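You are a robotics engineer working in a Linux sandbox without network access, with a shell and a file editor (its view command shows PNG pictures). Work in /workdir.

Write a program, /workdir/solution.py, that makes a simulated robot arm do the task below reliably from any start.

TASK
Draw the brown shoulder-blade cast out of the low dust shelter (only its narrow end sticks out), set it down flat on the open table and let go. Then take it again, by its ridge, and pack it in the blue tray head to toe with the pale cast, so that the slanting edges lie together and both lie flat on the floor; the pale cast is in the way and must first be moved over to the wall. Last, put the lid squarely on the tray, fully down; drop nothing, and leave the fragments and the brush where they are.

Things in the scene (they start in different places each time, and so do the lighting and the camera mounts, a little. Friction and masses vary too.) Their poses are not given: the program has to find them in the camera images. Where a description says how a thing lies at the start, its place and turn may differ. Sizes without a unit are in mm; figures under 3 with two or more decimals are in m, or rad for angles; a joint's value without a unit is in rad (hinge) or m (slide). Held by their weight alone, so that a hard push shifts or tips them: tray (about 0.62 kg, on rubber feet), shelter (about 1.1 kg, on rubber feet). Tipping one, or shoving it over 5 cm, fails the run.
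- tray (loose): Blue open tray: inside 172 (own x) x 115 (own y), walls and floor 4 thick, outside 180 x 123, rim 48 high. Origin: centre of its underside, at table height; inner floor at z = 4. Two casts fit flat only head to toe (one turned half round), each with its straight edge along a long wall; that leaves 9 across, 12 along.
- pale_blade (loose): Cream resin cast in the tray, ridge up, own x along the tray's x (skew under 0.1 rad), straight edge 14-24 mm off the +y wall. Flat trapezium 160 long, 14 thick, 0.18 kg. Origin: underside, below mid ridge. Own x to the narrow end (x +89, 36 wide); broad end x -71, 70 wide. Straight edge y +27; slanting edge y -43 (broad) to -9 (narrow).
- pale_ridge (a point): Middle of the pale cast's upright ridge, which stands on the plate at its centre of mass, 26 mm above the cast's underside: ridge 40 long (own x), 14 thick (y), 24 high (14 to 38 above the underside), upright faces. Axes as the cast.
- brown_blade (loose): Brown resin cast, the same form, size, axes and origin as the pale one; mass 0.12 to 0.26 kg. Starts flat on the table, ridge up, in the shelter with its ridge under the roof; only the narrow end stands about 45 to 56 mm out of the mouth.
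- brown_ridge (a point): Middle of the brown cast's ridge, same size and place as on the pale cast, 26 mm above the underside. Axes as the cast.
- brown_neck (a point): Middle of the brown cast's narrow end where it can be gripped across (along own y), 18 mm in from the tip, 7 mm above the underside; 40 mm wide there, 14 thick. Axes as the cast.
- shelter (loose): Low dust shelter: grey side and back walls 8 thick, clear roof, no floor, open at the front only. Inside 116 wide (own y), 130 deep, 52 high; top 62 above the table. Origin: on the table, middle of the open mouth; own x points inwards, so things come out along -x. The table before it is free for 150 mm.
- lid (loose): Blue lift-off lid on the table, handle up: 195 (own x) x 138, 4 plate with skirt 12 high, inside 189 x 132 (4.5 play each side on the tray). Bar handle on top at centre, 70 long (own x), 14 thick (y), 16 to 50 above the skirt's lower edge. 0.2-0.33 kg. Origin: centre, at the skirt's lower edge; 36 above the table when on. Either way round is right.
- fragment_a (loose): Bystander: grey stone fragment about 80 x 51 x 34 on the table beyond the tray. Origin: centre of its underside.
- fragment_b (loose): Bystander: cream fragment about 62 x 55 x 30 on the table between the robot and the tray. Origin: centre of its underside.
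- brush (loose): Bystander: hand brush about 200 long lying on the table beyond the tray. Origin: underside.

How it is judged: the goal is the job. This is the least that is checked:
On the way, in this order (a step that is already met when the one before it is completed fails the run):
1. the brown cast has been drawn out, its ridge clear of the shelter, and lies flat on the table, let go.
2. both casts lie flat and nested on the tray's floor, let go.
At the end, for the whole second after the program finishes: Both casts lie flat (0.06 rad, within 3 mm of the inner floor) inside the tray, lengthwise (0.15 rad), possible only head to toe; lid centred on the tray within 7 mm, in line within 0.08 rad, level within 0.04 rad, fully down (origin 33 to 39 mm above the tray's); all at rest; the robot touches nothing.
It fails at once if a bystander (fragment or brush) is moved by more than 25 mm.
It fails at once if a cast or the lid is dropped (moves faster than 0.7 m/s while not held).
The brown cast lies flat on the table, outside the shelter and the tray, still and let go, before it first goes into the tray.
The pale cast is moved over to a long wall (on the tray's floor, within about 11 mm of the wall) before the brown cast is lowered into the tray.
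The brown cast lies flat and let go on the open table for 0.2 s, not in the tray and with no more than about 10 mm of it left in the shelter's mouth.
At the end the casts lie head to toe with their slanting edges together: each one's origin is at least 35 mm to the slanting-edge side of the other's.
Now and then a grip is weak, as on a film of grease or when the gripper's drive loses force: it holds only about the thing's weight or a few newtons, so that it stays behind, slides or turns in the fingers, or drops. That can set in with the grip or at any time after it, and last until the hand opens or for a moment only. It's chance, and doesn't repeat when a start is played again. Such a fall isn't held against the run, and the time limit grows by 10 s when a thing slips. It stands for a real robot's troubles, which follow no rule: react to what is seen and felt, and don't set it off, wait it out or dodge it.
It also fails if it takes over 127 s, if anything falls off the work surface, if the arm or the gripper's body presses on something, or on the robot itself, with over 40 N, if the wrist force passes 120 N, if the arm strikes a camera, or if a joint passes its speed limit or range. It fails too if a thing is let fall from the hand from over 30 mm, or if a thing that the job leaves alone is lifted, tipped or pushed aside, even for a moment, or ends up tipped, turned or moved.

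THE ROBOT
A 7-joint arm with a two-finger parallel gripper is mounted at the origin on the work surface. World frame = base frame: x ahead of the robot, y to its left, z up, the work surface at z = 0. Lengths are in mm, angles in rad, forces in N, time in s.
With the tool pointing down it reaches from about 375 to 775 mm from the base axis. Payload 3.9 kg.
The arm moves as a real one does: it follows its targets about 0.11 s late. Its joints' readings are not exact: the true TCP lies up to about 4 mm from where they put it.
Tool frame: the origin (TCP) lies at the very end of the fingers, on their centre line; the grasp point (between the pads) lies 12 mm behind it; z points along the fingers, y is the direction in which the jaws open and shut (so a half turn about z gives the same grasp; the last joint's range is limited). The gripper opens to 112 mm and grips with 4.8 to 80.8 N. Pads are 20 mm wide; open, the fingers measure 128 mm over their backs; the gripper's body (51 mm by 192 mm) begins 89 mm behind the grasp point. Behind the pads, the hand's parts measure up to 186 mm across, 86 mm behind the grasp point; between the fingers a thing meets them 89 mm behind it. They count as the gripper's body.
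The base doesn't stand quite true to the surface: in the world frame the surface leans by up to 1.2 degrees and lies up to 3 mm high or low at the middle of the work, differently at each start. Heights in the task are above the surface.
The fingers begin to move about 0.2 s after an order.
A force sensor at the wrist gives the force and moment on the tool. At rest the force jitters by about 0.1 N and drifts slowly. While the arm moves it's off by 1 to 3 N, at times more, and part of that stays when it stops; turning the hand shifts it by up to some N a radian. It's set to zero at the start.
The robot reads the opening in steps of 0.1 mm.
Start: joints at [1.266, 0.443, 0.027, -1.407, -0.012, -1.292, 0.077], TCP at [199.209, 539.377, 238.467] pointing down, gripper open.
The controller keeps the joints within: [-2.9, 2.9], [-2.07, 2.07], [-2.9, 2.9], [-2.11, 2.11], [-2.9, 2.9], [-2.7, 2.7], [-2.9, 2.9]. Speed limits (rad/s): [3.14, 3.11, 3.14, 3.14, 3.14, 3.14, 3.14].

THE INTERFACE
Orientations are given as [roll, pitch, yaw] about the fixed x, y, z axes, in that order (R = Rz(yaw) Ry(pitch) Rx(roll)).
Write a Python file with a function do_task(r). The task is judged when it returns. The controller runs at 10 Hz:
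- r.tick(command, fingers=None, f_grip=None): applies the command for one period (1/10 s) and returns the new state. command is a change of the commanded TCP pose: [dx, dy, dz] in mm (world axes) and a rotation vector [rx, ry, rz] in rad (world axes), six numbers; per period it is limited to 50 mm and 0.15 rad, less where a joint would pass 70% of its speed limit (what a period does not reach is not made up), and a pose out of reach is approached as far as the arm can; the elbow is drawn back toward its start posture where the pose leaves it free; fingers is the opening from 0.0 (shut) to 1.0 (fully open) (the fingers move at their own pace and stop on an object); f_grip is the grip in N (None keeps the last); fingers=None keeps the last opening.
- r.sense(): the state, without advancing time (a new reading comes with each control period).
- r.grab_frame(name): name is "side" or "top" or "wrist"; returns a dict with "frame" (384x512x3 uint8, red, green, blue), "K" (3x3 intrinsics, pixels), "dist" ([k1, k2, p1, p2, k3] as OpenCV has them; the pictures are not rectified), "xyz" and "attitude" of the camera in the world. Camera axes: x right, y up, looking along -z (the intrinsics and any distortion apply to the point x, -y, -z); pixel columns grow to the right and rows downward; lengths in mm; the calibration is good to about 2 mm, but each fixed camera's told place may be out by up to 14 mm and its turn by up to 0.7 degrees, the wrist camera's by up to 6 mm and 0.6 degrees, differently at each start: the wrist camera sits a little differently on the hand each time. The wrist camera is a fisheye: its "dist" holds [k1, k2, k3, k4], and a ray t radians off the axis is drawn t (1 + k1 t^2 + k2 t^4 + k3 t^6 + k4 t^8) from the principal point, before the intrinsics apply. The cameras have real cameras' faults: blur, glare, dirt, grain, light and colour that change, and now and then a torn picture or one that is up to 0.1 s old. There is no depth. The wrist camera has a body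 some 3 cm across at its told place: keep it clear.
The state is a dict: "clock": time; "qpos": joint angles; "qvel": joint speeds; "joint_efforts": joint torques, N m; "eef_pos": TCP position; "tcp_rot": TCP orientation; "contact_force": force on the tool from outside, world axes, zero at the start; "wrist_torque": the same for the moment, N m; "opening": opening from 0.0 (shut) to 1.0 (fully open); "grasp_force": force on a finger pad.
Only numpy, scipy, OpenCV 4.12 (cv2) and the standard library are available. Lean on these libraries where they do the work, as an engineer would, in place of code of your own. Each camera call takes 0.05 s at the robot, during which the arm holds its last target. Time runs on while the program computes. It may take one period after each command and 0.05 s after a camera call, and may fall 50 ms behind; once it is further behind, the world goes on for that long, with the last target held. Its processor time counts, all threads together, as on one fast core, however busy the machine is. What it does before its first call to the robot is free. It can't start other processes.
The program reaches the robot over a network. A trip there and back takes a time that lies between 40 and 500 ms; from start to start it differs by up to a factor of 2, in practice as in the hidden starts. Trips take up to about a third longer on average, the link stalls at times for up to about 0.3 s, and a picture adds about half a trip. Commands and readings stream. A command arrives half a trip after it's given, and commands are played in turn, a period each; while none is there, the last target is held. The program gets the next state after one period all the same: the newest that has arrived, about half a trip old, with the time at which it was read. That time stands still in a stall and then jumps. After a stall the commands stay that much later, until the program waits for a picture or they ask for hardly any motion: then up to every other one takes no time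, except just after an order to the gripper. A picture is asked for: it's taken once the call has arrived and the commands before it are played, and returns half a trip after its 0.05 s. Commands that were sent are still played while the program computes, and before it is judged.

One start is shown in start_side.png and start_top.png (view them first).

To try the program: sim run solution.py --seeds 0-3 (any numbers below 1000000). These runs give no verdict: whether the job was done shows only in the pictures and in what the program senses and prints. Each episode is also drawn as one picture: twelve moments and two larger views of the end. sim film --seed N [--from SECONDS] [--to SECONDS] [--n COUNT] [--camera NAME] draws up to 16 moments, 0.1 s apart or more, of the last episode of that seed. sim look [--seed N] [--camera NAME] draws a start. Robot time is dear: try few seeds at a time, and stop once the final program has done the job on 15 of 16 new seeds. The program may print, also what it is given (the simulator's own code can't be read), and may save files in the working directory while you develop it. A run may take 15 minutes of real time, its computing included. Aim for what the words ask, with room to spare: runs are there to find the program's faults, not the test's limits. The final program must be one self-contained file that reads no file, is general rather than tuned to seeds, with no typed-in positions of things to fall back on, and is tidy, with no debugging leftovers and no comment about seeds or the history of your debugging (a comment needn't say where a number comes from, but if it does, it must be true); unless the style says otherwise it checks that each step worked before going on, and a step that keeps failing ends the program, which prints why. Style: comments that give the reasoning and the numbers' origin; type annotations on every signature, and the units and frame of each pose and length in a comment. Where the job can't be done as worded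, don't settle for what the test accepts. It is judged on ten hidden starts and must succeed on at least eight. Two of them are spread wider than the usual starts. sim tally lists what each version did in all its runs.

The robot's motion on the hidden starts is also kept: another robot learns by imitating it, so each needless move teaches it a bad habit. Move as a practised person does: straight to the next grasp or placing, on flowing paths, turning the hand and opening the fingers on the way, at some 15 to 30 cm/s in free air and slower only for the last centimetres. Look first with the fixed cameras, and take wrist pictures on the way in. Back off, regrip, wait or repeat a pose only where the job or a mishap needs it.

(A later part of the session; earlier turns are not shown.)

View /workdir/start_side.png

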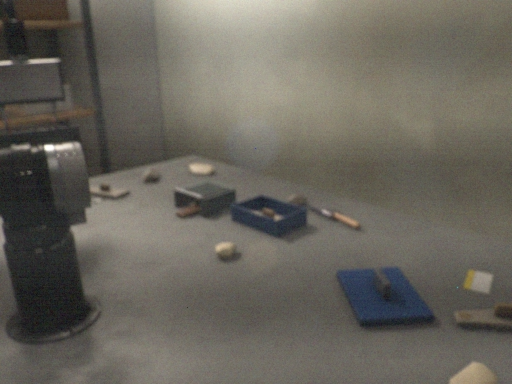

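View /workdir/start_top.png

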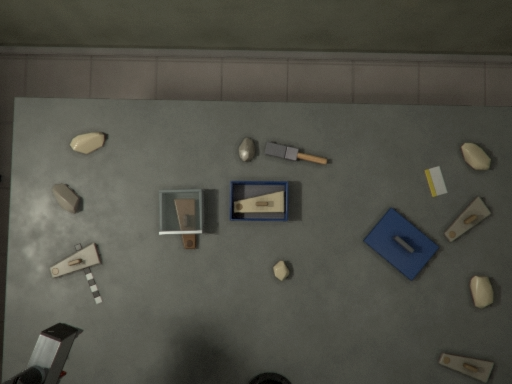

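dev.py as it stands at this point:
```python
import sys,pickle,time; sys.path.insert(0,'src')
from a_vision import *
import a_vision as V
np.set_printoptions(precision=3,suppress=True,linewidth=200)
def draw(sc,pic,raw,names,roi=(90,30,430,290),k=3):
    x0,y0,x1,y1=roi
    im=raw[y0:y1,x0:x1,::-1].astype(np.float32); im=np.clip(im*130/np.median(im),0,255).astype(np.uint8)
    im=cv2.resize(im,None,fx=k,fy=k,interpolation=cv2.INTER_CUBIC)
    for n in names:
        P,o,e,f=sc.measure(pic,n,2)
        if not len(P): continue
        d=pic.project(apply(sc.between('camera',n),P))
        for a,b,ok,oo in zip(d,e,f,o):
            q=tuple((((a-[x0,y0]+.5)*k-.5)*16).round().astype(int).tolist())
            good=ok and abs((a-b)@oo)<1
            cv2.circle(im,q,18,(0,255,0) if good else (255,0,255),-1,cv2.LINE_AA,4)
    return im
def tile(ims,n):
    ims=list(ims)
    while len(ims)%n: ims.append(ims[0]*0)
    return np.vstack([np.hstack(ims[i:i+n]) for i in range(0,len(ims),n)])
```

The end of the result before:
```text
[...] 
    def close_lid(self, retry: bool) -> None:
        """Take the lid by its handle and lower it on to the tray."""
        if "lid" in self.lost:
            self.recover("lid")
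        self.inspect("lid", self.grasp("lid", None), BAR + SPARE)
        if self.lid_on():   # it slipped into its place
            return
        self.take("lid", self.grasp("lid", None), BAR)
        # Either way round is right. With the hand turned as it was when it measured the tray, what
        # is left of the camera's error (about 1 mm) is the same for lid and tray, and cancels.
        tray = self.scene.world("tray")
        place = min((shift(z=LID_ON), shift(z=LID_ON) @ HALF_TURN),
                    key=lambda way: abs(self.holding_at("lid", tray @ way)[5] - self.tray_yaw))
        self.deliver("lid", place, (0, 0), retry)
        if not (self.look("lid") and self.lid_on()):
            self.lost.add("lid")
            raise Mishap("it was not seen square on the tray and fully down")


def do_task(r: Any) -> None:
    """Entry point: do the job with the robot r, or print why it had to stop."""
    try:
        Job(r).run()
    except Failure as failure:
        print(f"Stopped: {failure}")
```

```bash
cd /workdir; python3 - <<'E'
from dev import *
for seed in (150,156,18,9,11,1,6):
    L=pickle.load(open(f'data/r{seed}.pkl','rb'))['log']; rel=[];closed=False
    for i,(p,fi,s) in enumerate(L):
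        if fi==0: closed=True
        elif fi is not None and closed: closed=False; rel.append(i)
    o=[]
    for i in (rel[0],rel[-2],rel[-1]):
        p0=L[i][0]; yv=np.array([-np.sin(p0[5]),np.cos(p0[5])]); dev=[];F=[];f0=L[i+5][2]['contact_force']
        for p,fi,s in L[i+5:i+22]:
            if s['eef_pos'][2]-p0[2]<28: dev.append((s['eef_pos'][:2]-p0[:2])@yv); F.append(np.linalg.norm((s['contact_force']-f0)[:2]))
        o.append(np.round([min(dev),max(dev),max(F)],1))
    print(seed,*o)
L=pickle.load(open('data/r150.pkl','rb'))['log']; t=np.array([s['clock'] for _,_,s in L]); P=np.array([s['eef_pos'] for _,_,s in L]); k=np.r_[True,np.diff(t)>.03]; t=t[k];P=P[k]
v=np.linalg.norm(np.diff(P,axis=0),axis=1)/np.diff(t); im=np.full((420,1720,3),255,np.uint8)
for y in(0,100,200,300): cv2.line(im,(0,400-y),(1720,400-y),(220,220,220))
cv2.polylines(im,[np.c_[t[1:]*40,400-v].astype(np.int32)],False,(200,0,0));cv2.polylines(im,[np.c_[t*40,400-P[:,2]].astype(np.int32)],False,(0,0,200)); cv2.imwrite('pics/z.png',im)
E
```

View /workdir/pics/z.png

```text
150 [0.4 2.4 1.1] [0.2 1.2 0.8] [0.4 0.8 0.9]
156 [0.1 3.3 1.2] [0.3 0.7 1. ] [-0.7  3.4  1.2]
18 [0.2 3.4 0.8] [0.  2.1 1. ] [0.  2.  1.1]
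9 [0.9 1.8 0.6] [-0.1  0.4  0.6] [0.2 1.5 0.7]
11 [0.1 3.6 1. ] [0.5 1.6 0.7] [0.1 2.  0.6]
1 [0.4 3.1 0.8] [-0.2  2.1  0.4] [0.  2.2 1.5]
6 [-0.2  3.9  0.5] [-0.   2.2  0.8] [-0.1  2.6  0.7]
```

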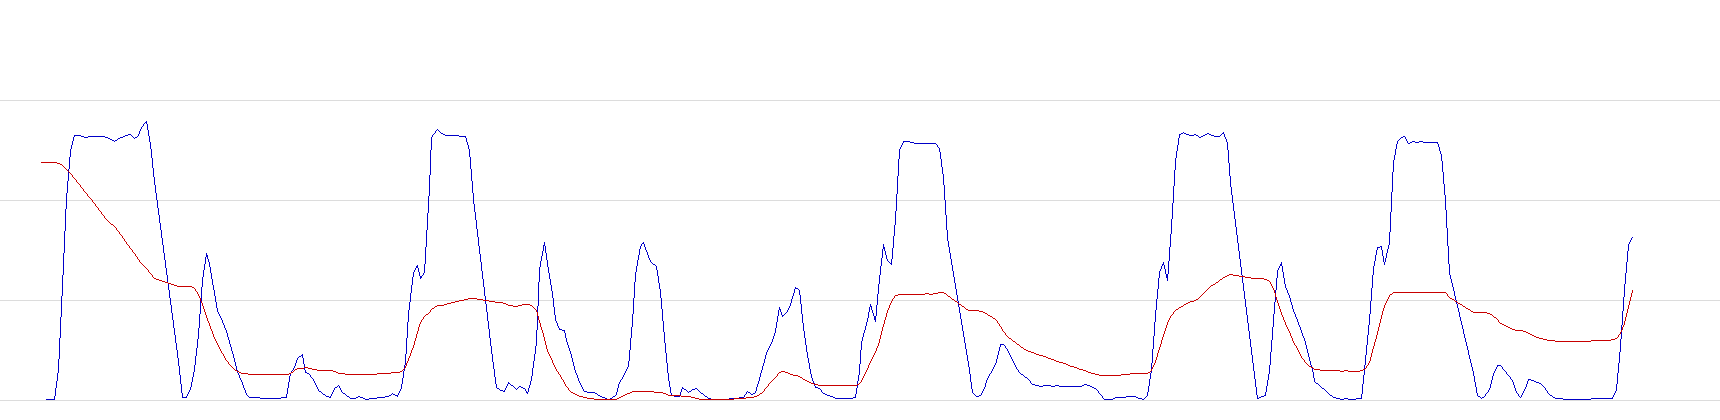

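```bash
cd /workdir && echo '{"v":1}' > fault.json && cat src/0_head.py src/b_arm.py src/b_plan.py
```

```bash
cd /workdir && cat src/c_job.py
```

```bash
cd /workdir && cat src/a_vision.py
```

```text
"""Pack two shoulder-blade casts head to toe in a tray and put the lid on.

Order of work: move the pale cast to its wall, draw the brown cast out of the shelter and let it
go, take it by the ridge and pack it, put the lid on. The pale cast comes first so that the hand
visits the shelter only once.

The top camera finds everything to within about 25 mm. One wrist picture on the way in to each
grasp or placing refines that to about 1 mm, by fitting the things' known outlines. Each step is
checked in a picture taken as the fingers let go, and repeated if it did not work.

Lengths are in mm, angles in rad, forces in N, times in s. A pose is [x, y, z, tilt_x, tilt_y,
yaw] in a stated frame: a turn by yaw about z, then a tilt by the rotation vector (tilt_x,
tilt_y, 0). The things' frames are those of the task. The hand frame is the tool frame turned
half round its x axis: origin at the TCP, z up the fingers, x towards the wrist camera, y along
the jaws' travel. The table frame lies in the work surface, nearly parallel to the world frame.
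"""


# ---------------------------------------------------------------------------------------------
# Moving the arm
# ---------------------------------------------------------------------------------------------

PERIOD = 0.1        # s
TRAVEL = 270.0      # mm/s in free air
BRISK = 170.0       # mm/s close above things
NEAR = 80.0         # mm/s for the last centimetres to a grasp
LAST = 35.0         # mm/s for the very last one
TURN_RATE = 1.2     # rad/s of yaw; the controller allows 1.5
TILT_RATE = 0.4     # rad/s; tilting swings the whole forearm
WRIST_RANGE = 2.6   # rad of yaw either side of the arm's bearing; the last joint allows 2.9


@dataclass
class Leg:
    """One straight part of a path."""
    pose: Array                     # where it ends: hand in the world, mm and rad
    speed: float                    # mm/s
    opening: float | None = None    # mm, ordered as the leg begins


class Arm:
    """Streams smooth paths to the robot and keeps track of the commanded pose."""

    def __init__(self, robot: Any) -> None:
        self.robot = robot
        self.state = robot.sense()
        self.pose = pose_of(hand_of(self.state))    # commanded: hand in the world, mm and rad
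        self.lifts = [0.0]                          # upward force on the tool, N, every period

    @property
    def opening(self) -> float:
        """The gap between the pads as last read, mm."""
        return self.state["opening"] * FULL_OPENING

    def step(self, pose: Array | None = None, opening: float | None = None,
             grip: float | None = None) -> None:
        """One period: command a pose (hand in the world; None holds), opening (mm) and grip (N)."""
        pose = self.pose if pose is None else pose
        turn = Rotation.from_matrix(matrix(pose)[:3, :3] @ matrix(self.pose)[:3, :3].T).as_rotvec()
        fingers = None if opening is None else opening / FULL_OPENING
        self.state = self.robot.tick(np.r_[pose[:3] - self.pose[:3], turn], fingers, grip)
        self.pose = np.array(pose)
        self.lifts.append(float(self.state["contact_force"][2]))

    def hold(self, periods: int) -> None:
        """Stand still."""
        for _ in range(periods):
            self.step()

    def move(self, *legs: Leg, stop: Callable[[], bool] | None = None) -> bool:
        """Follow the legs in one flowing motion. False if stop() cut it short."""
        steps, orders, start = [], {}, self.pose
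        for leg in legs:
            change = leg.pose - start
            seconds = max(np.linalg.norm(change[:3]) / leg.speed,
                          np.linalg.norm(change[3:5]) / TILT_RATE, abs(change[5]) / TURN_RATE)
            count = max(1, round(seconds / PERIOD + 0.3))
            orders[len(steps)] = leg.opening
            steps += [change / count] * count
            start = leg.pose
        # Averaging the velocity over half a second eases in and out and rounds the corners; at
        # these speeds a corner begins 15 mm early and is cut by under 10 mm.
        weights = np.hanning(7)[1:-1]
        steps = np.stack([np.convolve(column, weights / weights.sum()) for column in np.transpose(steps)], 1)
        for i, pose in enumerate(self.pose + np.cumsum(steps, axis=0)):
            self.step(pose, orders.get(i))
            if stop is not None and stop():
                return False
        return True

    def grip(self, force: float, width: float) -> float:
        """Shut the fingers with force (N) on something about width (mm) across; returns the force read."""
        self.step(opening=0.0, grip=force)
        closed = 0
        for period in range(18):    # time enough for the fingers' delay, their travel and a stalled link
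            # The arm winds up against the least error once it is held fast. Commanding 1 mm
            # upwards, which its friction hides, lessens the push on the table that this gives.
            self.step(raised(self.pose, 0.25 * (2 <= period < 6)))
            closed += self.opening < width + 3
            if self.state["grasp_force"] > 0.6 * force or closed > 3:
                break
        return float(self.state["grasp_force"])

    def pressed(self, force: float) -> Callable[[], bool]:
        """A test for more than force (N) pushing the tool up, counted from now: the sensor's
        zero wanders by several N as the hand turns."""
        zero = float(np.median(self.lifts[-4:]))
        return lambda: self.lifts[-1] - zero > force

    def ease_off(self, opening: float | None = None) -> None:
        """Stop pressing: command 2 mm above the height that the hand has really reached, which
        unwinds the arm without overcoming its friction. Optionally order an opening (mm)."""
        pose = self.pose.copy()
        pose[2] = max(pose[2], self.state["eef_pos"][2] + 2.0)
        self.step(pose, opening)

    def refresh(self) -> None:
        """Read the arm at rest. The controller drops what it cannot reach or do in time, so if the
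        arm stays further from its command than friction explains, carry on from where it is."""
        def astray() -> bool:
            """Whether the reading is over 4 mm or 0.012 rad from the command."""
            miss = pose_of(hand_of(self.state), self.pose[5]) - self.pose
            return bool(np.linalg.norm(miss[:3]) > 4 or np.linalg.norm(miss[3:]) > 0.012)

        self.state = self.robot.sense()
        if astray():
            self.hold(5)
            if astray():
                self.pose = pose_of(hand_of(self.state), self.pose[5])
        self.lifts = [float(self.state["contact_force"][2])]


def aim(hand: Array) -> Array:
    """The pose of a hand frame (4x4, world, mm), its yaw taken within the wrist's range."""
    return pose_of(hand, bearing(hand))


def bearing(frame: Array) -> float:
    """Direction (rad) from the robot's base to a frame (4x4, world). With the hand pointing down
    the last joint stands at about the hand's bearing less its yaw."""
    return float(np.arctan2(frame[1, 3], frame[0, 3]))


def raised(pose: Array, height: float) -> Array:
    """A pose (world, mm) moved straight up by height (mm)."""
    return pose + [0, 0, height, 0, 0, 0]


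# ---------------------------------------------------------------------------------------------
# The way out of the shelter
# ---------------------------------------------------------------------------------------------

# The neck grasp: the hand frame in the cast's frame (mm). The jaws lie midway between the two
# edges, which differ by atan(34 / 160) = 0.21, and the camera faces the shelter. The fingertips
# are 6 mm off the table, as the arm was seen to run on by 3; that leaves 8 mm between the pads.
NECK = shift(71, 7, 6, np.pi + 0.105)
NECK_WIDTH = 40.0   # mm between the pads there
SPARE = 17.0        # mm that the fingers open beyond what they grip
MAP_CELL, MAP_HALF = 2.0, 260.0     # mm: grain and half width of the map round the shelter's mouth


def footprint(cast: Array) -> Array:
    """A cast's corners (4, 3; mm) in the frame that its transform (4x4) is given in."""
    return apply(cast, np.pad(CAST, ((0, 0), (0, 1))))


def room_map(top: Picture, camera: Array, boxes: Sequence[tuple[Array, Array]]) -> Array:
    """Distance (mm, negative inside) to the nearest obstacle, on a grid [y, x] in the shelter's frame.

    Obstacles are the shelter's walls, the boxes (frame 4x4 in the shelter's, corners in that; mm)
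    and whatever else the top picture shows from camera (4x4, shelter frame, mm).
    """
    axis = np.arange(-MAP_HALF, MAP_HALF, MAP_CELL)
    x, y = np.meshgrid(axis, axis)
    coarse = np.stack([x, y, np.full_like(x, 15.0)], axis=-1)[::2, ::2]     # half a fragment's height
    pixels = top.project(apply(np.linalg.inv(camera), coarse.reshape(-1, 3))).reshape(*coarse.shape[:2], 2)
    light = cv2.blur(top.sample(pixels, LIGHT), (3, 3))
    hue = cv2.blur(top.sample(pixels, RED), (3, 3)) / (light + 0.15)
    # Fragments and the brush are warmer in colour, or clearly lighter, than the table round them.
    around = cv2.medianBlur(np.clip(light * 100, 0, 255).astype(np.uint8), 41) / 100
    clutter = (hue - np.median(hue) > 0.045) | (light > 1.35 * around)
    clutter = cv2.morphologyEx(clutter.astype(np.uint8), cv2.MORPH_OPEN, np.ones((5, 5)))
    blocked = cv2.resize(clutter, x.shape, interpolation=cv2.INTER_NEAREST)
    blocked[(x > -76) & (np.abs(y) < 84)] = 0   # the shelter and the cast themselves

    def paint(corners: Array) -> None:
        """Mark a convex area (shelter frame, mm)."""
        cv2.fillConvexPoly(blocked, np.round((corners + MAP_HALF) / MAP_CELL).astype(np.int32), 1)

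    for frame, corners in boxes:
        paint(corners @ frame[:2, :2].T + frame[:2, 3])
    # All these were seen from further off than the walls, so they get 8 mm more room.
    blocked = cv2.dilate(blocked, cv2.getStructuringElement(cv2.MORPH_ELLIPSE, (9, 9)))
    for wall in SHAPES["shelter"][1:]:
        paint(wall.corners)
    outside, inside = (cv2.distanceTransform(mask, cv2.DIST_L2, 5) for mask in (1 - blocked, blocked))
    return MAP_CELL * (outside - inside)


def plan_draw(cast: Array, neck: Array, room: Array) -> list[Array]:
    """Poses (shelter frame, mm) that lead the cast from where it lies (4x4) to wholly outside,
    held by the hand at neck (4x4, cast frame, mm).

    Straight out is best, but the tray or a fragment can stand at the edge of that lane. So ways
    that swing the cast about its broad end, or shift it sideways, are tried too; the one that is
    kept bends least while leaving 6 mm of room (from room_map) round the cast and the fingers.
    """
    start = pose_of(cast)
    rim = np.linspace(CAST, np.roll(CAST, -1, axis=0), 12, endpoint=False).reshape(-1, 2)
    backs = NECK_WIDTH / 2 + SPARE / 2 + 8      # of the fingers, 8 mm thick, as they let go
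    outline = np.vstack([rim, apply(neck, np.pad(box(-11, 11, -backs, backs), ((0, 0), (0, 1))))[:, :2]])
    outline = outline @ [1, 1j]                 # complex numbers: a turn is then a product
    ways, costs = [], []
    for swing, aside in itertools.product(np.linspace(-0.6, 0.6, 25), np.linspace(-20, 20, 9)):
        end = shift(y=aside) @ cast @ shift(-71) @ shift(yaw=swing) @ shift(71)
        # The table is free for 150 mm and the cast is 160 long: it goes only 4 mm beyond the mouth.
        draw = np.array([footprint(end)[:, 0].max() + 4, 0, 0, 0, 0, 0])
        end = pose_of(end, start[5]) - draw
        for share in (1.0, 0.7, 0.4):           # of the draw by which the sideways part is over
            via = end + (1 - share) * draw
            path = np.vstack([np.linspace(start, via, 8)[1:], np.linspace(via, end, 6)[1:]])
            spots = (path[:, :1] + 1j * path[:, 1:2] + np.exp(1j * path[:, 5:]) * outline) / MAP_CELL
            rows, columns = (np.round(part + MAP_HALF / MAP_CELL).astype(int) for part in (spots.imag, spots.real))
            squeeze = np.maximum(6 - room[rows, columns].min(axis=1), 0)
            ways.append([via, end] if share < 1 else [end])
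            costs.append(np.sum(squeeze ** 2) + ((swing / 0.08) ** 2 + (aside / 8) ** 2) * (2 - share))
    return ways[int(np.argmin(costs))]
```

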